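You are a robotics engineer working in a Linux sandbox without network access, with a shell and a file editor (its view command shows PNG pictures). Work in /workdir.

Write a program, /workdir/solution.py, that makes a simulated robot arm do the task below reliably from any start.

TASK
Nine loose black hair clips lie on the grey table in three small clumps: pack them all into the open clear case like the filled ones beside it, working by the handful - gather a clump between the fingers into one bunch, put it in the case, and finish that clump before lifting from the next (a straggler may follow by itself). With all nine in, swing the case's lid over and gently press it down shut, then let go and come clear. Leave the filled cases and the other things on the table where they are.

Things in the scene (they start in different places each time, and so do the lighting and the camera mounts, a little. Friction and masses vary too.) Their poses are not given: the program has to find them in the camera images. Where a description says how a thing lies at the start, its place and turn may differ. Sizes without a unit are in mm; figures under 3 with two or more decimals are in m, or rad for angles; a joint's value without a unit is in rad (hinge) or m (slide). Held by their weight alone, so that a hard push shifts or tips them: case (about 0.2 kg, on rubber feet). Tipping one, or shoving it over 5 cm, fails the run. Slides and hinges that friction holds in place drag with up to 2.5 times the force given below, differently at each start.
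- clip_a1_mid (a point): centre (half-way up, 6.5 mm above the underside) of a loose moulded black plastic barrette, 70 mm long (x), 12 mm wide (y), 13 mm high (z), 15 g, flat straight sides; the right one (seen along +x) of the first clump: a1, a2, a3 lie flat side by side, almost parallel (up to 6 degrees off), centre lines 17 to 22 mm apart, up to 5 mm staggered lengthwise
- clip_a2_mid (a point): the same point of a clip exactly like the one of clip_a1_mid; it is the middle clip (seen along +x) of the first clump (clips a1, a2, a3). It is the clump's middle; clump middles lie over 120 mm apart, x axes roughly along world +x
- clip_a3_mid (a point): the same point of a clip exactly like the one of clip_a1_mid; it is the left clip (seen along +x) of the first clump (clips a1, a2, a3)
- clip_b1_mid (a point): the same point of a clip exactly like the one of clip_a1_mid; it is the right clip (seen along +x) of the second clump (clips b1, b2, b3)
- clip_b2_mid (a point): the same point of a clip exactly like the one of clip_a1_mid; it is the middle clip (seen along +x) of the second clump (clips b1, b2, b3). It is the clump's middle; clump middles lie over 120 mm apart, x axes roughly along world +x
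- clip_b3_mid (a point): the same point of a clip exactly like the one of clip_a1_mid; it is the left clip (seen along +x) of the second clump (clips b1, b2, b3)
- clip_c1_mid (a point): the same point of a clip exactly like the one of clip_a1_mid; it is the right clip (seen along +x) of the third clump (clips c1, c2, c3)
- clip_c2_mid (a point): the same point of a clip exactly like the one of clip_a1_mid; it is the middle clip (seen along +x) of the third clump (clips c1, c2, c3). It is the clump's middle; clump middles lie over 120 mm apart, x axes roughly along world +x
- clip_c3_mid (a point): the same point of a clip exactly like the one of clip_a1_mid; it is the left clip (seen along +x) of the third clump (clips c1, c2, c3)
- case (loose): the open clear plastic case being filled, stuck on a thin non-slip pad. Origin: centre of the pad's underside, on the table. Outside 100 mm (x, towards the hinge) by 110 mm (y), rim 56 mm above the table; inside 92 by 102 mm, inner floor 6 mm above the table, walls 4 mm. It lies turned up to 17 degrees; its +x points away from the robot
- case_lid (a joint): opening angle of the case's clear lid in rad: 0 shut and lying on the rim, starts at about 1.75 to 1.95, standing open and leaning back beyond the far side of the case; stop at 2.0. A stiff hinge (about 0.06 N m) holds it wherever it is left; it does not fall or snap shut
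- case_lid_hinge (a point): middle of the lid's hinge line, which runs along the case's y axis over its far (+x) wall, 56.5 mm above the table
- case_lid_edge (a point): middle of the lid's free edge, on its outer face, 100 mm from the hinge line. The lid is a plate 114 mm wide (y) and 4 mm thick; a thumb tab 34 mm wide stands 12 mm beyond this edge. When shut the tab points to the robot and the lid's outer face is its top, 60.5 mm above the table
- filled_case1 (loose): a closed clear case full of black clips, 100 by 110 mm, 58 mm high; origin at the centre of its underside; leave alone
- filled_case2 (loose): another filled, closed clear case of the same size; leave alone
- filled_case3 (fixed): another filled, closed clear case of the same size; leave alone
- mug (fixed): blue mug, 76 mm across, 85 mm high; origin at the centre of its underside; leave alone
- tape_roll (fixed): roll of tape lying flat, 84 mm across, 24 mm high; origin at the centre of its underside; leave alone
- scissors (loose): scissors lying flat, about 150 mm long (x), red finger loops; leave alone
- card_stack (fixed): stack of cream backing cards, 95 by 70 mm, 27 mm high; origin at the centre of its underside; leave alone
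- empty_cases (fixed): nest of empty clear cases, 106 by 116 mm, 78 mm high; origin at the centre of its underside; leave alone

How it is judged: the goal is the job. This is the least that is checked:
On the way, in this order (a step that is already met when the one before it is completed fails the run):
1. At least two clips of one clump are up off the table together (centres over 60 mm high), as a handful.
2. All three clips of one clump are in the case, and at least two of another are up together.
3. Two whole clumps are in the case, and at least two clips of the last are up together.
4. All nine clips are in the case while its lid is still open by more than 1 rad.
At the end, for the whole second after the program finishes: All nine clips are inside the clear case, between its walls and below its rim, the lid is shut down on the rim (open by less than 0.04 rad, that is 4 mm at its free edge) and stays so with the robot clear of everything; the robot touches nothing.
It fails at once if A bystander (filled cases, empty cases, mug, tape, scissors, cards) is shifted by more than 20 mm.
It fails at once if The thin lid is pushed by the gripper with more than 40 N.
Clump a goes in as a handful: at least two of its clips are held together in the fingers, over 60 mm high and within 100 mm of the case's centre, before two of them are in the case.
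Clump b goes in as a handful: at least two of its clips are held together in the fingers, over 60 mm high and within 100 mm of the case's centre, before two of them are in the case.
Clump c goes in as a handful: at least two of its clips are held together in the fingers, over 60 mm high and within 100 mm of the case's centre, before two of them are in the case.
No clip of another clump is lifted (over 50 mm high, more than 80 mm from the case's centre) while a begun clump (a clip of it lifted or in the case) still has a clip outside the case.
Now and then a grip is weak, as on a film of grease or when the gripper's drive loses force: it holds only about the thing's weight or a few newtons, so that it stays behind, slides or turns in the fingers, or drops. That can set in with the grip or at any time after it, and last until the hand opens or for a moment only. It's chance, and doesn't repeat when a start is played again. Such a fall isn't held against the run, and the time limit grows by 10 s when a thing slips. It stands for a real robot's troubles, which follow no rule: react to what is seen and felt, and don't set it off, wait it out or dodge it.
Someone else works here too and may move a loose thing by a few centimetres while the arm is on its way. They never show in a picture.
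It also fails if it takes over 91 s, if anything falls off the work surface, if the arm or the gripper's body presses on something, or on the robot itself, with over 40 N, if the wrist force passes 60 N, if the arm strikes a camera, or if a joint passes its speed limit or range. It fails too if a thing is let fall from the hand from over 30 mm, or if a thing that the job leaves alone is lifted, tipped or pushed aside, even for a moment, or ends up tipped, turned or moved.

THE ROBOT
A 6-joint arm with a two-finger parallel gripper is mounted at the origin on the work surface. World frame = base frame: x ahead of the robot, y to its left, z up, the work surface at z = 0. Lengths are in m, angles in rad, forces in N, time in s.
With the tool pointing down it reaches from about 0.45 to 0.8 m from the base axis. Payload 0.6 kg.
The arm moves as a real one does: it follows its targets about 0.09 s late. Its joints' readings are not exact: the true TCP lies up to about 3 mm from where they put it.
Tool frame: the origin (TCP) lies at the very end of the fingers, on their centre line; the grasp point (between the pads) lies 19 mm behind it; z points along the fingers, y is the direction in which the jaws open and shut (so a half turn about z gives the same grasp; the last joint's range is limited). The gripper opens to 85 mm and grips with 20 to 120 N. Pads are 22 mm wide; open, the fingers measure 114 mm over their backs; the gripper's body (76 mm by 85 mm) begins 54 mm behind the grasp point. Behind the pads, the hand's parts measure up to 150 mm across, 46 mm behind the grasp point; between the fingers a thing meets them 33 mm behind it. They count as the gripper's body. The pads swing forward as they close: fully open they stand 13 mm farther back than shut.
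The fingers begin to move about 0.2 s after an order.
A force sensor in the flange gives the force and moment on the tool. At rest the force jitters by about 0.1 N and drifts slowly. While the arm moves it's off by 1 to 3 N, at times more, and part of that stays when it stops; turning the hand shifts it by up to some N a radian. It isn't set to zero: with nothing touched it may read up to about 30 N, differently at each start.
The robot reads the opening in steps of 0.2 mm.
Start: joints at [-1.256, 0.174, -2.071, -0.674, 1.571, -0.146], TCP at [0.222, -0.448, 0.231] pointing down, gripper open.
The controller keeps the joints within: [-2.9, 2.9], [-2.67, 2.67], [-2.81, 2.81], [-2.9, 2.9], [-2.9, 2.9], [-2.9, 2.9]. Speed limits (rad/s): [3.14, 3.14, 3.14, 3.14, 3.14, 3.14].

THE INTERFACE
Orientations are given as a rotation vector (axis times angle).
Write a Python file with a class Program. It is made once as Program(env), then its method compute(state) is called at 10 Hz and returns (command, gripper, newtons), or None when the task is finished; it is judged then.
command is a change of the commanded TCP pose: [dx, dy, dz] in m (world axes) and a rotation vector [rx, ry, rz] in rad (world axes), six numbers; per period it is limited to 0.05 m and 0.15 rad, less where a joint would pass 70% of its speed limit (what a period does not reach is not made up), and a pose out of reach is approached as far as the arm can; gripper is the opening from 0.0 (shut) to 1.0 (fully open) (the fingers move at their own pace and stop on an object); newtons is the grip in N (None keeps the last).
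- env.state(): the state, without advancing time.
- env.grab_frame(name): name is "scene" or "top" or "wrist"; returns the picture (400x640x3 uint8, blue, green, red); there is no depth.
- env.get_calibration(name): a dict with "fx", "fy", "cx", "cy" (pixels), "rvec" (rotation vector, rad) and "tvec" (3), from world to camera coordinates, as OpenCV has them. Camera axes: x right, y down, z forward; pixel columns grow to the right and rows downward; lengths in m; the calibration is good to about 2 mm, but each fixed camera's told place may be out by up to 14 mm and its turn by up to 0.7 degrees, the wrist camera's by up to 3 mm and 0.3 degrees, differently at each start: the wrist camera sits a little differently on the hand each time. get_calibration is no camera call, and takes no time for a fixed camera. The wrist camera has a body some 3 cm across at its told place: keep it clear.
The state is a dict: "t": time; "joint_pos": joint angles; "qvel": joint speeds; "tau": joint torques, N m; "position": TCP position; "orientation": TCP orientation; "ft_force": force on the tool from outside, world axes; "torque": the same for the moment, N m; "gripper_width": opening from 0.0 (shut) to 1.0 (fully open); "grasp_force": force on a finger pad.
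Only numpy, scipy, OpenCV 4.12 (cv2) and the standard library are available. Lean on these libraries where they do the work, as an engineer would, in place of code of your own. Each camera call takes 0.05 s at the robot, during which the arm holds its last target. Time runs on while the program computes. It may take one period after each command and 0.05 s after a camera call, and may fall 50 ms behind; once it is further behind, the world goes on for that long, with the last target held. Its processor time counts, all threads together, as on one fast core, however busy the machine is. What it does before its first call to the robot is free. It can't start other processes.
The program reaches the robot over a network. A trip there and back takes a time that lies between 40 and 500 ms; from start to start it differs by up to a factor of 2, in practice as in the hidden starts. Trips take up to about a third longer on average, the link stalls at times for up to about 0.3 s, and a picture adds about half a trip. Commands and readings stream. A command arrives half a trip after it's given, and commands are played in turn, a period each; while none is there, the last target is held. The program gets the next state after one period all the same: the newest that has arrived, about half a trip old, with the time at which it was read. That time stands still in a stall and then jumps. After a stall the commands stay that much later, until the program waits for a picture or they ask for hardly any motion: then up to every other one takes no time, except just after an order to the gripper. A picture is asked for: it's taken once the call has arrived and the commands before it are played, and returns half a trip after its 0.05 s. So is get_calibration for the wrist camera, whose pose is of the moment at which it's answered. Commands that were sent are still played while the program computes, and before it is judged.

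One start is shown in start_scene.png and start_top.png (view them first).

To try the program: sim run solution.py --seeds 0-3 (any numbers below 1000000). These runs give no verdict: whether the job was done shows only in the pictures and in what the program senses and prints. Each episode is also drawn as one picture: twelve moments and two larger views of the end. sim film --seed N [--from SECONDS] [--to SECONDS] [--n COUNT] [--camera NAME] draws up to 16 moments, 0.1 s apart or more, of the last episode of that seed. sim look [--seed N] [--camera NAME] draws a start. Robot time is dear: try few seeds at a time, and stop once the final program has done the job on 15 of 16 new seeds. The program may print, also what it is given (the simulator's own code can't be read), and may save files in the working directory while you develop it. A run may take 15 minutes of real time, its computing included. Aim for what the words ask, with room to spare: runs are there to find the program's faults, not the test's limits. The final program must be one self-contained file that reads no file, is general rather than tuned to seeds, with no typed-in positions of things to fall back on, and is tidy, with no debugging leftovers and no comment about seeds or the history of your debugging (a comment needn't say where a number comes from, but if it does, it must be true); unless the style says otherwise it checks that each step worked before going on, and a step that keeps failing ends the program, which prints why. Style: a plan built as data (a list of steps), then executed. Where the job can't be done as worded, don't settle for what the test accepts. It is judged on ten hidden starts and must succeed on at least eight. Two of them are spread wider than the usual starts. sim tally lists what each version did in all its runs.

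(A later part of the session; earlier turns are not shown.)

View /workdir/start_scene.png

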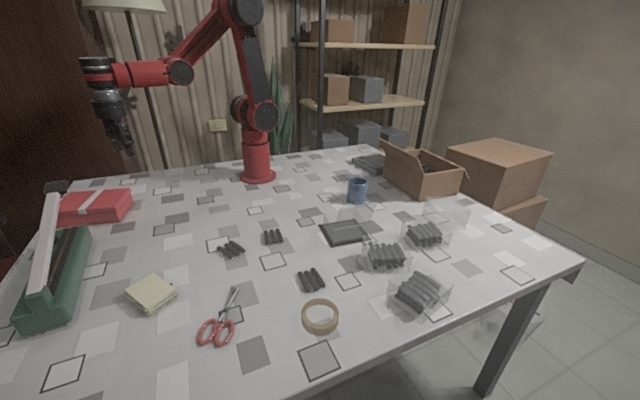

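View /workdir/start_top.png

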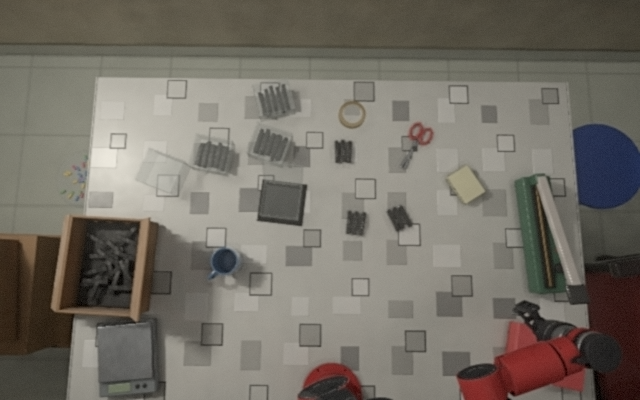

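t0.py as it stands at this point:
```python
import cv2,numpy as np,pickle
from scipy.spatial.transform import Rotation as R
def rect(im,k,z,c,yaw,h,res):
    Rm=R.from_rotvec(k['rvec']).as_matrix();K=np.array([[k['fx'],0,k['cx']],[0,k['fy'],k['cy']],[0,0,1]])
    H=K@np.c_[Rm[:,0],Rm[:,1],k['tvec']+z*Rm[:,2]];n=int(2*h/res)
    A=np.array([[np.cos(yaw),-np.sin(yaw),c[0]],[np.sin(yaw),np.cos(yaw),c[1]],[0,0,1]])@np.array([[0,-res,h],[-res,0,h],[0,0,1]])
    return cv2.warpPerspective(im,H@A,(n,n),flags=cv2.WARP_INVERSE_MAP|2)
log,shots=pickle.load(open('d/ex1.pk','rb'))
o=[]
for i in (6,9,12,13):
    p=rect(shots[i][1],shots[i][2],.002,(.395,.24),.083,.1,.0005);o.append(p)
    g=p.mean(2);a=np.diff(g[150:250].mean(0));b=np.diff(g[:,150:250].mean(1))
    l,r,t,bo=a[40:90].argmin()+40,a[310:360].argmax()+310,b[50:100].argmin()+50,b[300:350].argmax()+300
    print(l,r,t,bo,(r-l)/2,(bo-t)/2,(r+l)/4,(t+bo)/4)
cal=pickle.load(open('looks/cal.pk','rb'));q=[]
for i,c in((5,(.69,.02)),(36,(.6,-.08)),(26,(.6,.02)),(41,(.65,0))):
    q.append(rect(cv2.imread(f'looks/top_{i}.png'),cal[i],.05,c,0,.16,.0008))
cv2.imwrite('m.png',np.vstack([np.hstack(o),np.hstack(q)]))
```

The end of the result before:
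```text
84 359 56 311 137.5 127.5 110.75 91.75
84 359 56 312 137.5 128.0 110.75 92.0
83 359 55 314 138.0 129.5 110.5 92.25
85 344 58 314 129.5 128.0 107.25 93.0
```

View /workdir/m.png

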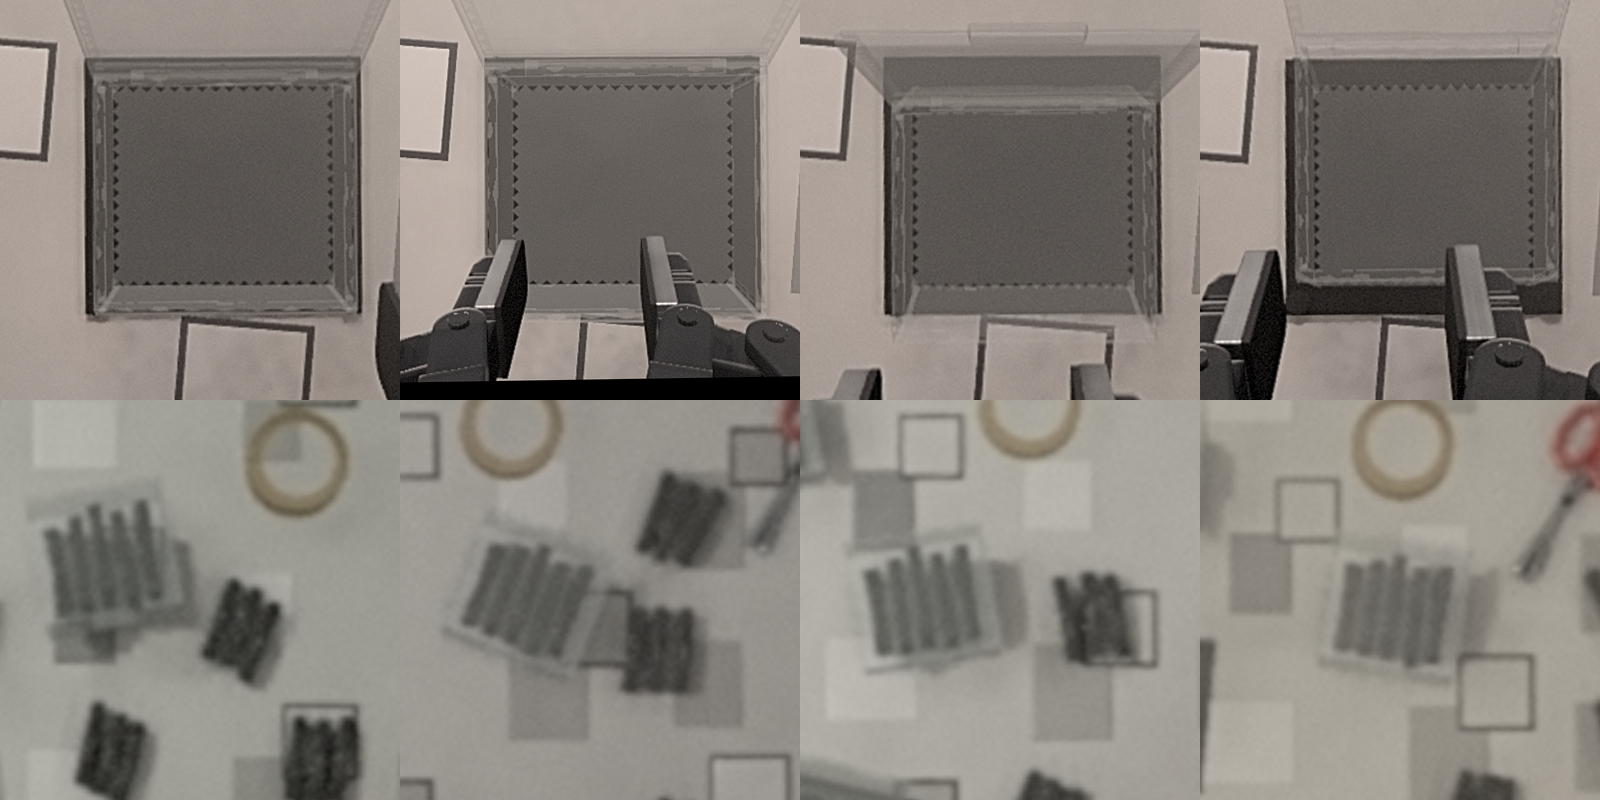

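```bash
cd /workdir; cat > solution.py <<'E'
"""Pack three clumps of hair clips into a clear case, by the handful, and shut its lid.

The top camera gives the rough layout; the wrist camera measures clips and case just before
they are touched; the gripper's opening counts the clips in the hand; the force sensor finds
the table and the shut lid.  The hand works leaning back towards the robot, which keeps the
wrist camera clear of the open lid and makes it look straight down.

A hand pose is (x, y, z, yaw, tilt); a flat pose is (x, y, yaw).  Units: m, rad, N, s.
"""
from collections import namedtuple
from itertools import combinations, product

import cv2
import numpy as np
from scipy.optimize import least_squares, linear_sum_assignment
from scipy.spatial.transform import Rotation

cv2.setNumThreads(1)

# Robot
PERIOD = 0.1
START_POSE = (0.222, -0.448, 0.231, -1.110, 0.0)
SHOULDER_Z, SIDE_OFFSET = 0.2916, 0.0724
UPPER_ARM, FOREARM, WRIST_LINK, TOOL_LENGTH = 0.3564, 0.2867, 0.2091, 0.2325
MIN_WRIST_RADIUS = 0.137        # with joint 4 much nearer the base axis, the arm folds onto itself
MAX_GAP = 0.085
PAD_HALF = 0.011
GRIP_FORCE = 40.0

# Things
CLIP_LENGTH, CLIP_WIDTH, CLIP_HEIGHT = 0.070, 0.012, 0.013
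MAT_HALF = np.array([0.064, 0.069])         # the dark non-slip pad under the case
CASE_HALF = np.array([0.050, 0.055])
CASE_FLOOR, CASE_RIM = 0.006, 0.056
HINGE_X, HINGE_Z = 0.050, 0.0565
LID_LENGTH, LID_HALF_WIDTH, LID_TOP = 0.112, 0.057, 0.0605
LID_OPEN_RANGE = (1.75, 2.0)
FILLED_HEIGHT = 0.058
WORK_CENTRE, WORK_HALF = (0.56, 0.03, 0.0), (0.32, 0.46)

# Working heights and attitude
TILT = 0.28
LOOK_Z, CARRY_Z, HOVER_Z, OVER_LID_Z = 0.13, 0.09, 0.03, 0.195
LOWEST_RELEASE_Z = 0.020        # any lower, the opening finger joints would meet the rim


class StepFailed(Exception):
    """A step did not have the effect it should have."""


# ---------------------------------------------------------------- geometry

def rot2(yaw):
    return np.array([[np.cos(yaw), -np.sin(yaw)], [np.sin(yaw), np.cos(yaw)]])


def to_world(frame, xy):
    return np.asarray(xy) @ rot2(frame[2]).T + frame[:2]


def to_local(frame, xy):
    return (np.asarray(xy) - frame[:2]) @ rot2(frame[2])


def wrap_axis(angle):
    """The angle of an undirected axis, within a quarter turn of zero."""
    return (angle + np.pi / 2) % np.pi - np.pi / 2


def attitude(pose):
    """Tool orientation of one or many hand poses."""
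    pose = np.asarray(pose)
    angles = np.stack([pose[..., 3], -pose[..., 4], np.full_like(pose[..., 3], np.pi)], -1)
    return Rotation.from_euler("ZYX", angles)


def solve_arm(poses):
    """Joint angles for hand poses, and the distance of joint 4 from the base axis."""
    tool = attitude(poses)
    x, y, z = (poses[:, :3] - TOOL_LENGTH * tool.apply([0, 0, 1])).T
    radius = np.hypot(x, y)
    q1 = np.arctan2(y, x) - np.arcsin(SIDE_OFFSET / radius)
    pitch, roll, spin = (Rotation.from_euler("z", -q1[:, None]) * tool
                         * Rotation.from_euler("x", np.pi)).as_euler("YXZ").T
    out = np.sqrt(radius ** 2 - SIDE_OFFSET ** 2) - WRIST_LINK * np.cos(pitch)
    up = z - SHOULDER_Z + WRIST_LINK * np.sin(pitch)
    cos_bend = (out ** 2 + up ** 2 - UPPER_ARM ** 2 - FOREARM ** 2) / (2 * UPPER_ARM * FOREARM)
    bend = np.arccos(np.clip(cos_bend, -1, 1))
    q2 = np.arctan2(out, up) - np.arctan2(FOREARM * np.sin(bend), UPPER_ARM + FOREARM * np.cos(bend))
    return np.stack([q1, q2, -bend, pitch + np.pi / 2 - q2 - bend, roll + np.pi / 2, -spin], 1), out


def limit_tilt(poses):
    """The poses, leaning less wherever the arm would otherwise fold too far."""
    poses = np.array(poses, float, ndmin=2)
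    for _ in range(4):
        short = np.maximum(MIN_WRIST_RADIUS - solve_arm(poses)[1], 0)
        if short.max() < 1e-4:
            break
        poses[:, 4] = np.maximum(poses[:, 4] - short / 0.2, -0.2)
    return poses


def subdivide(points, pieces):
    """A polyline with each leg cut into equal pieces."""
    points = np.asarray(points, float)
    at = np.linspace(0, len(points) - 1, pieces * (len(points) - 1) + 1)
    return np.stack([np.interp(at, np.arange(len(points)), column) for column in points.T], 1)


def setback(gap):
    """How far behind the TCP the fingertips stand: the pads swing on 57.5 mm links."""
    return 0.0572 - np.sqrt(0.0575 ** 2 - (gap / 2 - 0.0055) ** 2)


def tip_height(gap, tilt):
    """Height of the fingers' lowest corner above the TCP."""
    return setback(gap) * np.cos(tilt) - PAD_HALF * abs(np.sin(tilt))


def finger_outline(gap):
    """Points along the outer edges of the +y finger and its links, in the tool frame."""
    back, half = setback(gap), gap / 2
    edge = subdivide([(PAD_HALF, half, -back), (PAD_HALF, half + 0.008, -back),
                      (0.0135, half + 0.0145, -back - 0.020), (0.0135, half + 0.032, -back - 0.048),
                      (0.019, 0.064 + 0.12 * gap, -0.095)], 3)
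    return np.vstack([edge, edge * (0, 1, 1), edge * (-1, 1, 1)])


def hand_outline(gap):
    """Points on the fingers, the gripper's body and the wrist camera, in the tool frame."""
    finger = finger_outline(gap)
    body = list(product((-0.040, 0.040), (-0.042, 0, 0.042), (-0.073, -0.10, -0.13, -0.16)))
    camera = list(product((0.068, 0.100), (-0.02, 0.02), (-0.125,)))
    return np.vstack([finger, finger * (1, -1, 1), body, camera])


Box = namedtuple("Box", "centre axes half")


def standing_box(flat, half_x, half_y, height):
    axes = np.eye(3)
    axes[:2, :2] = rot2(flat[2])
    return Box(np.array([flat[0], flat[1], 0.0]), axes, np.array([half_x, half_y, height]))


def open_lid_box(case):
    """A box around every place where the open lid may stand."""
    angle = np.mean(LID_OPEN_RANGE)
    axes = Rotation.from_euler("ZY", [case[2], angle - np.pi]).as_matrix()
    hinge = np.append(to_world(case, (HINGE_X, 0)), HINGE_Z)
    half_depth = 0.002 + LID_LENGTH * np.ptp(LID_OPEN_RANGE) / 2
    return Box(hinge + axes[:, 0] * LID_LENGTH / 2, axes,
               np.array([LID_LENGTH / 2, LID_HALF_WIDTH, half_depth]))


def clearance(points, boxes):
    """Least signed distance from the points to the boxes."""
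    least = np.inf
    for box in boxes:
        over = np.abs((points - box.centre) @ box.axes) - box.half
        distance = np.linalg.norm(np.maximum(over, 0), axis=-1) + np.minimum(over.max(-1), 0)
        least = min(least, distance.min())
    return least


def placed(tool_points, poses):
    """Tool-frame points in the world, for each of the hand poses."""
    poses = np.atleast_2d(poses)
    return tool_points @ attitude(poses).as_matrix().transpose(0, 2, 1) + poses[:, None, :3]


# ---------------------------------------------------------------- vision

class View:
    """A picture with its camera, and a mask of the pixels that the hand does not cover."""

    def __init__(self, image, calibration, axes, origin):
        c = calibration
        self.image = image
        self.grey = cv2.cvtColor(image, cv2.COLOR_BGR2GRAY).astype(np.float32)
        self.free = np.ones(self.grey.shape, np.uint8)
        self.matrix = (np.array([[c["fx"], 0, c["cx"]], [0, c["fy"], c["cy"]], [0, 0, 1]])
                       @ np.column_stack([axes.T, -axes.T @ origin]))

    def project(self, points):
        pixels = np.asarray(points) @ self.matrix[:, :3].T + self.matrix[:, 3]
        return pixels[..., :2] / pixels[..., 2:]

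    def cover(self, points):
        """Mask the convex outline of some world points."""
        hull = cv2.convexHull(self.project(points).astype(np.int32))
        cv2.fillConvexPoly(self.free, hull, 0)
        cv2.polylines(self.free, [hull], True, 0, 14)

    def flatten(self, layer, frame, half, z, step):
        """Resample a layer onto a level grid about a flat pose: columns along x, rows along y."""
        plane = np.column_stack([self.matrix[:, :2], self.matrix[:, 2] * z + self.matrix[:, 3]])
        grid = np.eye(3)
        grid[:2, :2], grid[:2, 2] = rot2(frame[2]) * step, to_world(frame, -np.asarray(half))
        size = tuple(int(round(2 * h / step)) + 1 for h in half)
        return cv2.warpPerspective(layer, plane @ grid, size, flags=cv2.WARP_INVERSE_MAP | cv2.INTER_LINEAR)

    def shade(self, frame, half, z, step):
        """Log brightness on such a grid, and where on it that is known."""
        known = self.flatten(self.free.astype(np.float32), frame, half, z, step) > 0.99
        return np.log(self.flatten(self.grey, frame, half, z, step) + 5), known


def camera_pose(calibration):
    """Axes and origin of a camera in the world."""
    axes = Rotation.from_rotvec(np.ravel(calibration["rvec"])).as_matrix().T
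    return axes, -axes @ np.ravel(calibration["tvec"])


def kernel_grid(radius, step, yaw):
    """Coordinates, in a frame turned by yaw, of the cells of a square filter kernel."""
    n = int(np.ceil(radius / step))
    y, x = np.mgrid[-n:n + 1, -n:n + 1] * step
    return x * np.cos(yaw) + y * np.sin(yaw), y * np.cos(yaw) - x * np.sin(yaw)


def mean_over(image, region):
    return cv2.filter2D(image, -1, region.astype(np.float32) / region.sum(), borderType=cv2.BORDER_REPLICATE)


def peaks(scores, yaws, count, spacing, frame, half, step):
    """The best separate maxima of a stack of score maps, one map per yaw: (score, flat pose)."""
    best, which = np.max(scores, 0), np.argmax(scores, 0)
    found = []
    for _ in range(count):
        _, score, _, (col, row) = cv2.minMaxLoc(best)
        xy = to_world(frame, np.array([col, row]) * step - half)
        found.append((score, np.append(xy, frame[2] + yaws[which[row, col]])))
        cv2.circle(best, (col, row), int(spacing / step), -9, -1)
    return found


def survey_case(view):
    """Rough pose of the case: its pad is a rectangle that is darker than the table on all sides."""
    step, yaws = 0.004, np.linspace(-0.5, 0.5, 11)
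    shade, _ = view.shade(WORK_CENTRE, WORK_HALF, 0.002, step)
    scores = []
    for yaw in yaws:
        x, y = kernel_grid(0.11, step, yaw)
        beyond = np.maximum(abs(x) - MAT_HALF[0], abs(y) - MAT_HALF[1])
        inside = (beyond < -0.002)
        mean = mean_over(shade, inside)
        spread = np.sqrt(np.maximum(mean_over(shade ** 2, inside) - mean ** 2, 0))
        scores.append(mean_over(shade, (beyond > 0.002) & (beyond < 0.014)) - mean - 0.5 * spread)
    return peaks(scores, yaws, 1, 0.1, WORK_CENTRE, WORK_HALF, step)[0]


def survey_clumps(view, case):
    """Rough places of the three clumps: compact, dark, colourless spots."""
    step = 0.003
    shade, _ = view.shade(WORK_CENTRE, WORK_HALF, 0.007, step)
    colour = view.flatten(view.image, WORK_CENTRE, WORK_HALF, 0.007, step).astype(np.float32) + 5
    tint = np.log(colour[..., 2] / colour[..., 0])
    tint = abs(tint - np.median(tint))
    radius = np.hypot(*kernel_grid(0.06, step, 0))
    score = (mean_over(shade, (radius > 0.044) & (radius < 0.058)) - mean_over(shade, radius < 0.026)
             - 2 * mean_over(np.maximum(tint - 0.15, 0), radius < 0.04))
    cell = (to_local(WORK_CENTRE, case[:2]) + WORK_HALF) / step
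    cv2.circle(score, tuple(int(c) for c in cell), int(0.085 / step), -9, -1)
    return peaks([score], [0.0], 3, 0.06, WORK_CENTRE, WORK_HALF, step)


def survey_filled_cases(view):
    """Poses of the filled cases: five dark stripes side by side."""
    step, yaws = 0.003, np.linspace(-0.45, 0.45, 11)
    shade, _ = view.shade(WORK_CENTRE, WORK_HALF, 0.045, step)
    scores = []
    for yaw in yaws:
        x, y = kernel_grid(0.07, step, yaw)
        block = (abs(x) < 0.036) & (abs(y) < 0.043)
        border = (abs(x) < 0.048) & (abs(y) < 0.053) & ~block
        ripple = np.cos(2 * np.pi * y / 0.018) * block
        ripple = (ripple - block * ripple.sum() / block.sum()) / block.sum()
        stripes = -cv2.filter2D(shade, -1, ripple.astype(np.float32))
        scores.append(np.minimum(stripes, 0.04) * 5
                      + np.minimum(mean_over(shade, border) - mean_over(shade, block), 0.35))
    return peaks(scores, yaws, 6, 0.09, WORK_CENTRE, WORK_HALF, step)


def survey_scissors(view):
    """Place of the scissors' red loops, or None."""
    step = 0.004
    colour = view.flatten(view.image, WORK_CENTRE, WORK_HALF, 0.005, step).astype(np.float32) + 5
    red = (colour[..., 2] > 1.3 * colour[..., 1]).astype(np.float32)
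    radius = np.hypot(*kernel_grid(0.08, step, 0))
    score = mean_over(red, radius < 0.04) - 3 * mean_over(red, (radius > 0.055) & (radius < 0.08))
    strength, loops = peaks([score], [0.0], 1, 0.1, WORK_CENTRE, WORK_HALF, step)[0]
    return loops[:2] if strength > 0.1 else None


def measure_case(view, guess):
    """Pose of the case from the edges of its pad, looked for within 6 cm of a guess; or None."""
    step, half, yaws = 0.002, np.array([0.14, 0.145]), np.linspace(-0.3, 0.3, 13)
    shade, known = view.shade(guess, half, 0.002, step)
    if known.mean() < 0.25:
        return None
    table = np.percentile(shade[known], 80)
    bright = np.clip((shade - table + 0.45) / 0.2, -1, 1).astype(np.float32) * known
    scores = []
    for yaw in yaws:
        x, y = kernel_grid(0.1, step, yaw)
        beyond = np.maximum(abs(x) - MAT_HALF[0], abs(y) - MAT_HALF[1])
        kernel = np.sign(beyond) * (abs(beyond) < 0.008)
        score = cv2.filter2D(bright, -1, (kernel / abs(kernel).sum()).astype(np.float32),
                             borderType=cv2.BORDER_CONSTANT)
        scores.append(score[40:-40, 40:-40])
    pose = peaks(scores, yaws, 1, 0.1, guess, half - 40 * step, step)[0][1]

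    step, half = 0.0005, np.array([0.08, 0.08])
    points, sides = [], []
    for side in range(4):
        frame = pose + (0, 0, side * np.pi / 2)
        depth, width = np.roll(MAT_HALF, side)
        shade, known = view.shade(frame, half, 0.002, step)
        shade = cv2.GaussianBlur(shade, (1, 9), 2.0)
        rise = np.roll(np.exp(shade - table), -2, 1) - np.roll(np.exp(shade - table), 2, 1)
        first = int(round((half[0] + depth - 0.007) / step))
        for along in np.linspace(-width + 0.006, width - 0.006, 24):
            row = int(round((half[1] + along) / step))
            profile = rise[row, first:first + 29]
            if known[row, first - 2:first + 31].all() and profile.max() > 0.1:
                points.append(to_world(frame, ((first + profile.argmax()) * step - half[0], along)))
                sides.append(side)
    if len(points) < 20:
        return None
    sides = np.array(sides)
    normals = np.array([(1, 0), (0, 1), (-1, 0), (0, -1)])[sides]

    def misfit(flat):
        return (to_local(flat, points) * normals).sum(1) - MAT_HALF[sides % 2]

    pose = least_squares(misfit, pose, loss="cauchy", f_scale=0.001, x_scale=(1, 1, 15)).x
    support = np.bincount(sides[abs(misfit(pose)) < 0.002], minlength=4)
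    good = min(support[0::2].sum(), support[1::2].sum()) >= 10 and (support >= 5).sum() >= 3
    return pose if good else None


def measure_clips(view, centre, reach):
    """Flat poses of the clips that lie on the table within reach of a place."""
    step, frame, half = 0.001, np.array([*centre, 0.0]), np.array([reach + 0.04] * 2)
    shade, known = view.shade(frame, half, CLIP_HEIGHT / 2, step)
    if not known.any():
        return []
    table = np.percentile(shade[known], 70)
    solid = cv2.dilate(np.where(known, cv2.blur(shade, (3, 3)), table).astype(np.float32), np.ones((5, 5)))
    black = np.percentile(solid[known], 0.3)
    if black > table - 0.5:
        return []
    threshold = min(black + 0.42, table - 0.42)
    dark = (np.clip(0.5 + (threshold - cv2.blur(shade, (2, 2))) / 0.2, 0, 1) * known).astype(np.float32)
    blobs = cv2.morphologyEx((dark > 0.5).astype(np.uint8), cv2.MORPH_OPEN,
                             cv2.getStructuringElement(cv2.MORPH_ELLIPSE, (7, 7)))
    count, labels, stats, _ = cv2.connectedComponentsWithStats(blobs)
    clips = []
    for label in range(1, count):
        if 450 < stats[label, cv2.CC_STAT_AREA] < 7000:
            near = cv2.dilate((labels == label).astype(np.uint8), np.ones((9, 9)))
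            for col, row, yaw in split_blob(dark, dark * near):
                clips.append(np.append(to_world(frame, np.array([col, row]) * step - half), yaw))
    return [clip for clip in clips if np.linalg.norm(clip[:2] - centre) < reach]


def split_blob(dark, blob):
    """Explain a dark blob (1 mm cells) as clips, the most clearly outlined first."""
    left, top, width, height = cv2.boundingRect((blob > 0).astype(np.uint8))
    middle = np.array([left + width / 2, top + height / 2])
    size = int(np.hypot(width, height)) + 20

    def best_at(yaw):
        grid = np.column_stack([rot2(yaw), middle - rot2(yaw) @ (size / 2, size / 2)])
        both = cv2.warpAffine(np.dstack([dark, blob]), grid, (size, size),
                              flags=cv2.WARP_INVERSE_MAP | cv2.INTER_LINEAR)
        body, fresh = cv2.split(cv2.blur(both, (67, 11), borderType=cv2.BORDER_CONSTANT))
        around = cv2.blur(both[..., 0], (83, 19), borderType=cv2.BORDER_CONSTANT)
        halo = (around * 83 * 19 - body * 67 * 11) / (83 * 19 - 67 * 11)
        _, score, _, (col, row) = cv2.minMaxLoc(body + fresh - 0.7 * halo)
        return score, yaw, grid @ (col, row, 1), body[row, col], fresh[row, col]

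    found = []
    while blob.sum() > 400 and len(found) < 6:
        yaw = max(map(best_at, np.radians(np.arange(-90, 90, 7.5))), key=lambda fit: fit[0])[1]
        _, yaw, cell, body, fresh = max(map(best_at, yaw + np.radians(np.linspace(-4.5, 4.5, 7))),
                                        key=lambda fit: fit[0])
        if body < 0.72 or fresh < 0.5:
            break
        found.append((*cell, wrap_axis(yaw)))
        outline = cv2.boxPoints((tuple(cell), (74, 11), np.degrees(yaw)))
        cv2.fillConvexPoly(blob, np.round(outline).astype(np.int32), 0)
    return found


def measure_jaw_offset(view, tool_axes, tcp, gap):
    """How far along the tool's y axis the jaws' middle appears from where it should."""
    back, offsets = setback(gap), []
    across = np.arange(-0.010, 0.010, 0.0002)
    for behind in np.linspace(0.003, 0.016, 9):
        edges = []
        for side in (1, -1):
            line = [(-PAD_HALF, side * (gap / 2 + a), -back - behind) for a in across]
            pixels = view.project(line @ tool_axes.T + tcp).astype(np.float32)
            profile = np.log(cv2.remap(view.grey, pixels[None], None, cv2.INTER_LINEAR)[0] + 10)
            edges.append(across[2 + np.argmax(profile[:-4] - profile[4:])])
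        offsets.append((edges[0] - edges[1]) / 2)
    return np.median(offsets) if np.subtract(*np.percentile(offsets, [75, 25])) < 0.001 else 0.0


# ---------------------------------------------------------------- the arm

class Robot:
    """Motion and sensing.  Methods that take time are generators of one command per period."""

    def __init__(self, env):
        self.env = env
        self.pose = np.array(START_POSE)        # commanded
        self.gap_order = MAX_GAP
        self.table_z = 0.0                      # what the arm reads at the table's true height
        self.calibration = env.get_calibration("wrist")
        self.state = env.state()
        axes, origin = camera_pose(self.calibration)
        tool = self.tool_axes()
        self.camera_axes, self.camera_origin = tool.T @ axes, tool.T @ (origin - self.state["position"])

    @property
    def gap(self):
        return self.state["gripper_width"] * MAX_GAP

    @property
    def height(self):
        return self.state["position"][2] - self.table_z

    def tool_axes(self):
        return Rotation.from_rotvec(self.state["orientation"]).as_matrix()

    def clips_held(self):
        """Number of clips lying side by side between the closed fingers."""
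        return int(round(self.gap / (CLIP_WIDTH + 0.0003))) if self.gap_order == 0 else 0

    def command(self, pose):
        turn = (attitude(pose) * attitude(self.pose).inv()).as_rotvec()
        change = np.append(pose[:3] - self.pose[:3], turn)
        self.pose = np.array(pose)
        return change

    def rezero(self, table_z):
        self.pose[2] -= table_z - self.table_z
        self.table_z = table_z

    def wait(self, periods):
        for _ in range(periods):
            yield np.zeros(6)

    def move(self, waypoints, speed=0.32, interrupt=None):
        """Follow hand poses smoothly.  Returns False if interrupt() called the motion off."""
        path = limit_tilt(subdivide([self.pose, *waypoints], 8))
        path[0] = self.pose
        legs = np.max([np.linalg.norm(np.diff(path[:, :3], axis=0), axis=1) / speed,
                       np.linalg.norm(np.diff(path[:, 3:], axis=0), axis=1) / 1.1,
                       abs(np.diff(solve_arm(path)[0], axis=0)).max(1) / 1.5], 0)
        times = np.append(0, np.cumsum(legs + 1e-6))
        ticks = np.linspace(0, times[-1], int(np.ceil(times[-1] / PERIOD)) + 1)[1:]
        recent, finished = [self.pose] * 3, True
        for tick in ticks:
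            if interrupt and interrupt():
                finished = False
                break
            recent = recent[1:] + [np.array([np.interp(tick, times, column) for column in path.T])]
            yield self.command(np.mean(recent, 0))
        for _ in range(2):
            recent = recent[1:] + recent[-1:]
            yield self.command(np.mean(recent, 0))
        return finished

    def move_to_height(self, z, speed=0.2, interrupt=None):
        return (yield from self.move([(*self.pose[:2], z, *self.pose[3:])], speed, interrupt))

    def settle(self):
        """Wait until the arm stands at its target; adopt its pose if it stands elsewhere."""
        still = 0
        for _ in range(25):
            before = self.state["t"]
            yield np.zeros(6)
            if self.state["t"] == before:
                continue
            here = np.append(self.state["position"][:2], self.height)
            still = still + 1 if abs(self.state["qvel"]).max() < 0.03 else 0
            if still and np.linalg.norm(here - self.pose[:3]) < 0.0012:
                return
            if still >= 8:
                yaw, pitch, _ = Rotation.from_rotvec(self.state["orientation"]).as_euler("ZYX")
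                self.pose = np.array([*here, yaw, -pitch])
                return

    def feel_down(self, lowest, careful_below, force):
        """Descend until something pushes back; returns that height, or None at the lowest one.

        The target never leads the arm by much, which bounds the force whatever the link's delay.
        """
        unloaded = self.state["ft_force"][2]
        for _ in range(120):
            if self.state["ft_force"][2] - unloaded > force:
                touched = self.height
                yield self.command(np.array([*self.pose[:2], touched, *self.pose[3:]]))
                return touched
            if self.height < lowest + 0.0008:
                return None
            step, lead = (0.003, 0.005) if self.pose[2] > careful_below else (0.001, 0.0022)
            z = min(self.pose[2], max(self.pose[2] - step, self.height - lead, lowest))
            yield self.command(np.array([*self.pose[:2], z, *self.pose[3:]]))
        raise StepFailed("the arm does not follow downwards")

    def set_gap(self, gap):
        """Open or close the fingers and wait until they stop."""
        self.gap_order = gap
        start, steady = self.gap, 0
        for tick in range(25):
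            before, then = self.gap, self.state["t"]
            yield np.zeros(6)
            if abs(self.gap - gap) < 0.0012:
                return
            if self.state["t"] > then:
                steady = steady + 1 if abs(self.gap - before) < 0.0005 else 0
            if steady >= 2 and (abs(self.gap - start) > 0.002 or tick > 9):
                return

    def top_view(self):
        calibration = self.env.get_calibration("top")
        return View(self.env.grab_frame("top"), calibration, *camera_pose(calibration))

    def wrist_view(self):
        """A wrist picture, for when the arm stands still, with fingers and held clips masked."""
        image = self.env.grab_frame("wrist")
        self.state = self.env.state()
        tool, tcp = self.tool_axes(), np.append(self.state["position"][:2], self.height)
        view = View(image, self.calibration, tool @ self.camera_axes, tool @ self.camera_origin + tcp)
        finger = np.vstack([finger_outline(self.gap),
                            [(x, self.gap / 2, -0.05) for x in (-0.015, 0.015)]])
        for side in (1, -1):
            view.cover(finger * (1, side, 1) @ tool.T + tcp)
        if self.clips_held():
            bunch = list(product((-0.045, 0.045), (-self.gap / 2, self.gap / 2), (-0.012, 0.012)))
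            view.cover(bunch @ tool.T + tcp)
        return view

    def centre_camera(self):
        """Correct the wrist camera's sideways place from where it sees the open fingers."""
        view = self.wrist_view()
        tcp = np.append(self.state["position"][:2], self.height)
        offset = measure_jaw_offset(view, self.tool_axes(), tcp, self.gap)
        self.camera_origin[1] -= np.clip(offset, -0.005, 0.005)


# ---------------------------------------------------------------- the job

Step = namedtuple("Step", "name action clump retry_from")
Grasp = namedtuple("Grasp", "pose gap clips")


class Clump:
    def __init__(self, centre):
        self.spots = [np.array(centre)] * 3     # where the clips still on the table are thought to be
        self.maybe_inside = 0                   # clips that fell from the hand over the case
        self.handful_done = False


class Program:
    MAX_FAILURES = 6

    def __init__(self, env):
        self.robot = Robot(env)
        self.case = None
        self.clumps, self.filled, self.scissors = [], [], None
        self.clips_in_view, self.grasp = [], None
        self.held, self.packed = 0, 0
        self.table_known = False
        self.commands = self.execute(self.build_plan())

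    def compute(self, state):
        self.robot.state = state
        command = next(self.commands, None)
        if command is None:
            return None
        return command, self.robot.gap_order / MAX_GAP, GRIP_FORCE

    def build_plan(self):
        plan = [Step("survey the table", self.survey, None, 0)]
        for clump in range(3):
            first = len(plan)
            plan += [Step("find the clips", self.find, clump, first),
                     Step("gather a handful", self.gather, clump, first),
                     Step("carry it over the case", self.carry, clump, first),
                     Step("put it in", self.put_in, clump, first),
                     Step("see that the clump is finished", self.check_clump, clump, first)]
        first = len(plan)
        return plan + [Step("get behind the lid", self.reach_behind_lid, None, first),
                       Step("swing the lid over", self.swing_lid, None, first),
                       Step("press the lid shut", self.press_lid, None, first),
                       Step("come clear", self.come_clear, None, first)]

    def execute(self, plan):
        """Run the steps in turn; one that fails sends the plan back to where it can be tried anew."""
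        index, failures = 0, [0] * len(plan)
        while index < len(plan):
            step = plan[index]
            label = step.name if step.clump is None else f"clump {step.clump + 1}: {step.name}"
            try:
                yield from step.action() if step.clump is None else step.action(self.clumps[step.clump])
                index += 1
            except StepFailed as reason:
                failures[index] += 1
                print(f"{self.robot.state['t']:.1f} s, {label}: {reason}")
                if failures[index] >= self.MAX_FAILURES:
                    print(f"Giving up: '{label}' keeps failing.")
                    yield from self.come_clear()
                    return
                index = step.retry_from
        print(f"{self.robot.state['t']:.1f} s: {self.packed} clips packed and the lid shut.")

    # ---- helpers

    def at_case(self, x, y, z, tilt=TILT):
        """A hand pose given in the case's frame."""
        return np.array([*to_world(self.case, (x, y)), z, self.case[2], tilt])

    def tall_things(self):
        return ([standing_box(self.case, *CASE_HALF, CASE_RIM), open_lid_box(self.case)]
                + [standing_box(flat, *CASE_HALF, FILLED_HEIGHT) for flat in self.filled])

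    def route(self, goal):
        """Waypoints to a pose, around the open lid if it is in the way."""
        start = self.robot.pose
        ends = to_local(self.case, [start[:2], goal[:2]])
        side = np.sign(ends[abs(ends[:, 1]).argmax(), 1])
        z = max(start[2], goal[2])
        front, back = self.at_case(-0.01, side * 0.14, z), self.at_case(0.16, side * 0.15, z)
        around = [front, back] if ends[0, 0] < ends[1, 0] else [back, front]
        options = [[goal], [front, goal], [back, goal], around + [goal]]
        outline = np.vstack([hand_outline(max(self.robot.gap, self.robot.gap_order)),
                             list(product((-0.04, 0.04), (-0.02, 0.02), (0.0,)))])
        lid = [open_lid_box(self.case)]
        room = [clearance(placed(outline, subdivide([start, *way], 10)[3:-3]), lid) for way in options]
        return options[int(np.argmax(np.minimum(room, min(0.02, max(room) - 0.003))))]

    def look(self):
        """Stand still, take a wrist picture and keep the case's pose up to date from it."""
        yield from self.robot.settle()
        view = self.robot.wrist_view()
        case = measure_case(view, self.case)
        if case is not None:
            self.case = case
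        return view, case is not None

    def is_scissors(self, clip):
        if self.scissors is None:
            return False
        along, across = abs(to_local(clip, self.scissors))
        return along < 0.11 and across < 0.03

    def spot_clips(self, view, clump, reach):
        """Poses of this clump's clips in a wrist view, told from the other clumps' by their places."""
        corners = np.array(list(product((-1, 1), repeat=2)))
        for flat, half, top in [(self.case, MAT_HALF, 0.002), *[(f, CASE_HALF * 0.8, 0.05) for f in self.filled]]:
            view.cover(np.array([(*xy, z) for xy in to_world(flat, corners * half) for z in (0, top)]))
        clips = [clip for clip in measure_clips(view, np.mean(clump.spots, 0), reach)
                 if not self.is_scissors(clip)]
        self.clips_in_view = clips
        if not clips:
            return []
        owners = [(other, i) for other in self.clumps for i in range(len(other.spots))]
        distance = np.array([[np.linalg.norm(clip[:2] - other.spots[i]) for other, i in owners] for clip in clips])
        gate = np.array([reach + 0.02 if other is clump else 0.06 for other, _ in owners])
        gain = np.where(distance < gate, 0.1 - distance ** 2, 0)
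        mine = []
        for row, col in zip(*linear_sum_assignment(gain, maximize=True)):
            if gain[row, col] > 0 and owners[col][0] is clump:
                clump.spots[owners[col][1]] = clips[row][:2]
                mine.append(clips[row])
        return mine

    def choose_grasp(self, clips):
        """The grasp that gathers the most clips with room for the hand, or None."""
        for count in range(len(clips), 0, -1):
            fits = [self.fit_grasp(group) for group in combinations(clips, count)]
            fits = [fit for fit in fits if fit]
            if fits:
                return min(fits, key=lambda fit: fit[0])[1]
        return None

    def fit_grasp(self, group):
        """(cost, grasp) for closing the fingers on these clips together, or None."""
        clips = np.array(group)
        axis = np.angle(np.exp(2j * clips[:, 2]).sum()) / 2
        axis = min((axis - np.pi, axis, axis + np.pi), key=lambda a: abs(a - self.robot.pose[3] / 4))
        if abs(wrap_axis(clips[:, 2] - axis)).max() > 0.45:
            return None
        others = [standing_box(clip, CLIP_LENGTH / 2, CLIP_WIDTH / 2, CLIP_HEIGHT) for clip in self.clips_in_view
                  if not any(clip is member for member in group)]
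        tall = [box for box in self.tall_things() if np.linalg.norm(box.centre[:2] - clips[0, :2]) < 0.22]
        options = sorted((abs(shift) / 0.012 + abs(turn) / 0.15 + (0.014 - sum(spare)) / 0.004 + (TILT - tilt) / 0.07,
                          shift, turn, spare, tilt)
                         for shift, turn, spare, tilt in product(
                             (0, -0.008, 0.008, -0.015, 0.015), (0, -0.15, 0.15),
                             product((0.007, 0.0035), repeat=2), (TILT, TILT / 2)))
        best = None
        for cost, shift, turn, spare, tilt in options:
            if best and cost >= best[0]:
                break
            frame = np.array([*clips[:, :2].mean(0), axis + turn])
            along, across = to_local(frame, clips[:, :2]).T
            skew = wrap_axis(clips[:, 2] - frame[2])
            across = across + (shift - along) * np.tan(skew)
            half = CLIP_WIDTH / 2 / np.cos(skew) + 0.014 * abs(np.tan(skew))
            low, high = (across - half).min() - spare[0], (across + half).max() + spare[1]
            if high - low > MAX_GAP or abs(along - shift).max() > 0.024:
                continue
            pose = np.array([*to_world(frame, (shift, (low + high) / 2)), -tip_height(high - low, tilt), frame[2], tilt])
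            points = placed(hand_outline(high - low), pose)
            tight_tall = 0.008 - clearance(points + np.array([[[0, 0, 0]], [[0, 0, 0.04]]]), tall)
            tight_clips = 0.004 - clearance(points, others)
            if tight_tall < 0.010 and tight_clips < 0.003:
                cost += (max(tight_tall, 0) + max(tight_clips, 0)) / 0.001
                if not best or cost < best[0]:
                    best = cost, Grasp(limit_tilt(pose)[0], high - low, clips)
        return best

    def grip_changed(self):
        return self.robot.clips_held() != self.held

    def note_losses(self, clump):
        """Book the clips that have left the fingers; fail if the hand is empty."""
        lost = self.held - self.robot.clips_held()
        if lost > 0:
            place = self.robot.state["position"][:2]
            clump.spots += [place.copy()] * lost
            if (abs(to_local(self.case, place)) < CASE_HALF + 0.04).all():
                clump.maybe_inside += lost
            print(f"{self.robot.state['t']:.1f} s: {lost} of {self.held} clips slipped from the fingers")
        self.held = self.robot.clips_held()
        if self.held == 0:
            raise StepFailed("the hand is empty")

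    def carry_along(self, clump, plan_waypoints, speed=0.25):
        """Move with clips in the hand, stopping to take note whenever one slips out."""
        while not (yield from self.robot.move(plan_waypoints(), speed, self.grip_changed)):
            yield from self.robot.wait(2)
            self.note_losses(clump)
        self.note_losses(clump)

    def release(self):
        """Open just enough to let go."""
        held_gap = self.robot.gap
        yield from self.robot.set_gap(held_gap + 0.006)
        if self.robot.gap < held_gap + 0.002:
            raise StepFailed("the fingers do not open")
        self.held = 0
        yield from self.robot.wait(1)

    # ---- steps

    def survey(self):
        view = self.robot.top_view()
        strength, self.case = survey_case(view)
        clumps = survey_clumps(view, self.case)
        if strength < 0.2 or clumps[-1][0] < 0.2:
            yield from self.robot.wait(2)
            raise StepFailed("the case and three clumps are not all to be seen")
        places = sorted((flat[:2] for _, flat in clumps), key=lambda xy: np.linalg.norm(xy - self.case[:2]))
        self.clumps = [Clump(xy) for xy in places]
        self.filled = [flat for strength, flat in survey_filled_cases(view) if strength > 0.2
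                       and min(np.linalg.norm(flat[:2] - xy) for xy in [self.case[:2], *places]) > 0.07][:3]
        self.scissors = survey_scissors(view)
        self.robot.centre_camera()

    def find(self, clump):
        robot = self.robot
        if robot.pose[2] < CARRY_Z - 0.005:
            yield from robot.move_to_height(CARRY_Z)
        robot.gap_order = 0.07
        for z, reach in ((LOOK_Z, 0.09), (0.21, 0.16)):
            yaw = 0.0 if self.grasp is None else np.clip(robot.pose[3], -0.3, 0.3)
            yield from robot.move(self.route(np.array([*(np.mean(clump.spots, 0) - (0.02, 0)), z, yaw, TILT])))
            view, _ = yield from self.look()
            clips = self.spot_clips(view, clump, reach)
            if len(clips) == len(clump.spots):
                break
        missing = len(clump.spots) - len(clips)
        if 0 < missing <= clump.maybe_inside:
            self.packed += missing
            clump.spots = [clip[:2] for clip in clips]
        elif not clips:
            raise StepFailed("none is to be seen")
        clump.maybe_inside = 0
        self.grasp = self.choose_grasp(clips)
        if clips and self.grasp is None:
            raise StepFailed("there is no room for the fingers")

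    def gather(self, clump):
        robot = self.robot
        if self.grasp is None:
            return
        for _ in range(3):
            aimed = self.grasp
            robot.gap_order = aimed.gap
            above = np.array([*aimed.pose[:2], CARRY_Z - 0.02, *aimed.pose[3:]])
            hover = np.array([*aimed.pose[:2], HOVER_Z, *aimed.pose[3:]])
            yield from robot.move([above, hover] if robot.pose[2] > above[2] else [hover], 0.2)
            view, _ = yield from self.look()
            clips = self.spot_clips(view, clump, 0.08)
            self.grasp = self.choose_grasp(clips)
            if self.grasp is None or len(self.grasp.clips) < len(aimed.clips):
                raise StepFailed("the clips are no longer as they were seen")
            if np.linalg.norm(self.grasp.pose[:2] - aimed.pose[:2]) < 0.012:
                break
        pose, gap, clips = self.grasp
        robot.gap_order = gap
        yield from robot.move([(*pose[:2], HOVER_Z, *pose[3:])], 0.1)
        yield from robot.move_to_height(0.019 - tip_height(gap, pose[4]), 0.1)
        yield from robot.settle()

        on_table = -tip_height(robot.gap, robot.pose[4])
        doubt = 0.003 if self.table_known else 0.006
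        touched = yield from robot.feel_down(on_table - 0.007, on_table + doubt, 3.0)
        if touched is None or touched > on_table + doubt:
            raise StepFailed("the fingertips did not land on the table")
        robot.rezero(robot.table_z + touched - on_table)
        self.table_known = True
        grip_z = 0.001 - tip_height(len(clips) * CLIP_WIDTH, robot.pose[4])
        yield robot.command(np.array([*robot.pose[:2], grip_z, *robot.pose[3:]]))
        yield from robot.set_gap(0.0)
        count = robot.clips_held()
        if count != len(clips) or abs(robot.gap - count * CLIP_WIDTH) > 0.0045:
            closed_to = robot.gap
            yield from robot.set_gap(min(closed_to + 0.012, gap))
            raise StepFailed(f"the fingers closed to {closed_to * 1000:.0f} mm on {len(clips)} clips")
        self.held = count
        for clip in clips:
            clump.spots.pop(int(np.argmin([np.linalg.norm(spot - clip[:2]) for spot in clump.spots])))
        self.bunch_shift = to_local(np.array([*robot.pose[:2], robot.pose[3]]), clips[:, :2].mean(0))[0]
        self.bunch_drop = grip_z
        yield from self.carry_along(clump, lambda: [(*pose[:2], HOVER_Z, *pose[3:])], 0.1)

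    def carry(self, clump):
        robot = self.robot
        if not self.held:
            return
        yield from self.carry_along(clump, lambda: [(*robot.pose[:2], CARRY_Z, *robot.pose[3:])], 0.2)
        side = np.sign(to_local(self.case, robot.pose[:2])[1])
        for y in (side * 0.125, 0.0):
            if self.held == 1 and clump.spots and not clump.handful_done:
                yield from self.lay_beside_fellow(clump)
                raise StepFailed("a single clip is no handful: laid it beside another")
            for attempt in range(3):
                x = -0.003 - self.bunch_shift - 0.02 * attempt - (0.015 if y else 0)
                yield from self.carry_along(clump, lambda: self.route(self.at_case(x, y, CARRY_Z + 0.03 * attempt)))
                clump.handful_done |= y == 0 and self.held > 1
                _, seen = yield from self.look()
                if seen:
                    break
            else:
                raise StepFailed("the case is not to be seen")

    def lay_beside_fellow(self, clump):
        """Set the one clip in the hand down beside another of its clump, to take both together."""
        robot = self.robot
        target = np.array([*(np.mean(clump.spots, 0) - (0.05, 0)), LOOK_Z, 0.0, TILT])
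        yield from self.carry_along(clump, lambda: self.route(target))
        view, _ = yield from self.look()
        fellows = self.spot_clips(view, clump, 0.13)
        lying = [standing_box(clip, CLIP_LENGTH / 2, CLIP_WIDTH / 2, CLIP_HEIGHT) for clip in self.clips_in_view]
        outline = np.vstack([hand_outline(0.02), list(product((-0.036, -0.018, 0.018, 0.036), (-0.007, 0.007), (0.0,)))])
        poses = [np.array([*to_world(clip, (-self.bunch_shift, y)), self.bunch_drop, clip[2], TILT])
                 for clip in fellows for y in (-0.03, 0.03, -0.04, 0.04)] or [np.array([*target[:2], self.bunch_drop, 0, TILT])]
        pose = max(poses, key=lambda p: min(clearance(placed(outline, p), lying + self.tall_things()), 0.005))
        yield from self.carry_along(clump, lambda: [(*pose[:2], z, *pose[3:]) for z in (CARRY_Z, 0.022)], 0.2)
        yield from robot.settle()
        yield from robot.feel_down(self.bunch_drop + 0.001, 0.0, 3.0)
        clump.spots.append(pose[:2])
        yield from self.release()

    def put_in(self, clump):
        robot = self.robot
        if not self.held:
            return
        in_layer = self.packed % 3
        y = {3: 0.0, 2: 0.007 if in_layer else -0.007, 1: (-0.015, 0.0, 0.015)[in_layer]}[self.held]
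        pile = CASE_FLOOR + CLIP_HEIGHT * np.ceil(self.packed / 3)
        release_z = max(pile + self.bunch_drop + 0.002, LOWEST_RELEASE_Z + abs(y) / 3)
        x = -0.003 - self.bunch_shift
        yield from self.carry_along(clump, lambda: [self.at_case(x, y, CARRY_Z - 0.01)], 0.1)
        yield from self.carry_along(clump, lambda: [self.at_case(x, y, release_z + 0.014)], 0.08)
        yield from robot.settle()
        touched = yield from robot.feel_down(release_z, 0.0, 3.0)
        if touched is not None:
            yield from robot.move_to_height(touched + 0.003)
        self.note_losses(clump)
        self.packed += self.held
        yield from self.release()
        yield from robot.move_to_height(CARRY_Z)

    def check_clump(self, clump):
        yield from ()
        if clump.spots:
            raise StepFailed(f"{len(clump.spots)} of its clips are not yet in the case")

    def reach_behind_lid(self):
        robot = self.robot
        yield from robot.move_to_height(max(robot.pose[2], CARRY_Z))
        yield from robot.move([self.at_case(-0.005, 0, OVER_LID_Z - 0.03), self.at_case(0.01, 0, OVER_LID_Z, TILT / 2)])
        _, seen = yield from self.look()
        if not seen:
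            raise StepFailed("the case is not to be seen")
        robot.gap_order = 0.0
        yield from robot.move([self.at_case(0.125, 0, OVER_LID_Z, 0)])
        yield from robot.move([self.at_case(0.125, 0, 0.149, 0)], 0.1)
        yield from robot.settle()

    def swing_lid(self):
        """Push the lid over with the shut fingers.

        They spiral in towards the hinge, so that their friction holds the light case down.
        """
        robot = self.robot
        angles = np.radians(np.linspace(90, 18, 13))
        radii = np.interp(angles, np.radians([55, 90]), [0.080, 0.091])
        path = [self.at_case(HINGE_X + PAD_HALF - r * np.cos(a), 0, HINGE_Z + r * np.sin(a), 0)
                for a, r in zip(angles, radii)]
        unloaded = robot.state["ft_force"]
        if not (yield from robot.move(path, 0.06, lambda: np.linalg.norm(robot.state["ft_force"] - unloaded) > 12)):
            raise StepFailed("the lid resists")
        yield from robot.settle()

    def press_lid(self):
        robot = self.robot
        touched = yield from robot.feel_down(LID_TOP - 0.006, LID_TOP + 0.007, 5.0)
        if touched is None:
            raise StepFailed("the fingers met no lid")
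        if touched > LID_TOP + 0.0025:
            raise StepFailed(f"the lid stops {(touched - LID_TOP) * 1000:.0f} mm short")

    def come_clear(self):
        yield from self.robot.move_to_height(max(self.robot.pose[2], OVER_LID_Z))
        yield from self.robot.settle()
E
cat > t1.py <<'E'
import solution as S,cv2,pickle,numpy as np,time
np.set_printoptions(precision=4,suppress=True,linewidth=200)
cal=pickle.load(open('looks/cal.pk','rb'));out=[]
def box(o,v,f,h,z,c):
    p=S.to_world(f,np.array([(-1,-1),(1,-1),(1,1),(-1,1)])*h);cv2.polylines(o,[np.round(v.project(np.c_[p,[z]*4])*16).astype(np.int32)],True,c,1,cv2.LINE_AA,4)
if __name__=='__main__':
  for i in range(1,49):
    im=cv2.imread(f'looks/top_{i}.png');t=time.process_time();v=S.View(im,cal[i],*S.camera_pose(cal[i]))
    s,c=S.survey_case(v);cl=S.survey_clumps(v,c);f=S.survey_filled_cases(v);sc=S.survey_scissors(v)
    f=[(a,b) for a,b in f if min(np.linalg.norm(b[:2]-x) for x in [c[:2]]+[q[1][:2] for q in cl])>.07]
    print(i,round(s,2),np.round([a for a,_ in cl],2),np.round([a for a,_ in f],2),sc,round(time.process_time()-t,2))
    o=im.copy();box(o,v,c,S.MAT_HALF,0,(0,255,0))
    for _,q in cl: box(o,v,q,.02,0,(0,0,255))
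    for a,q in f[:3]: box(o,v,q,S.CASE_HALF,.05,(255,0,0))
    if sc is not None: box(o,v,np.r_[sc,0],.01,0,(0,255,255))
    out.append(o[70:310,150:470])
  cv2.imwrite('m.png',np.vstack([np.hstack(out[6*r:6*r+6]) for r in range(8)]))
  log,shots=pickle.load(open('d/ex1.pk','rb'))
  for i,(n,im,k,st) in enumerate(shots):
    if n!='wrist':continue
    v=S.View(im,k,*S.camera_pose(k));T=S.Rotation.from_rotvec(st['orientation']).as_matrix()
    t=time.process_time();c=S.measure_case(v,np.array([.41,.22,0.]));t1=time.process_time()
    print(i,c,t1-t,S.measure_jaw_offset(v,T,st['position'],st['gripper_width']*.085))
    if i<4: print(np.array(S.measure_clips(v,np.array([.55,.03]),.06 if i==3 else .2)),time.process_time()-t1)
  P=np.array([[*l[1],*(S.Rotation.from_rotvec(l[2]).as_euler('ZYX')[:2]*[1,-1])] for l in log[44:45]+log[-1:]]);print(S.solve_arm(P),log[-1][0]['joint_pos'],S.solve_arm(np.array([S.START_POSE])))
E
python3 t1.py
```

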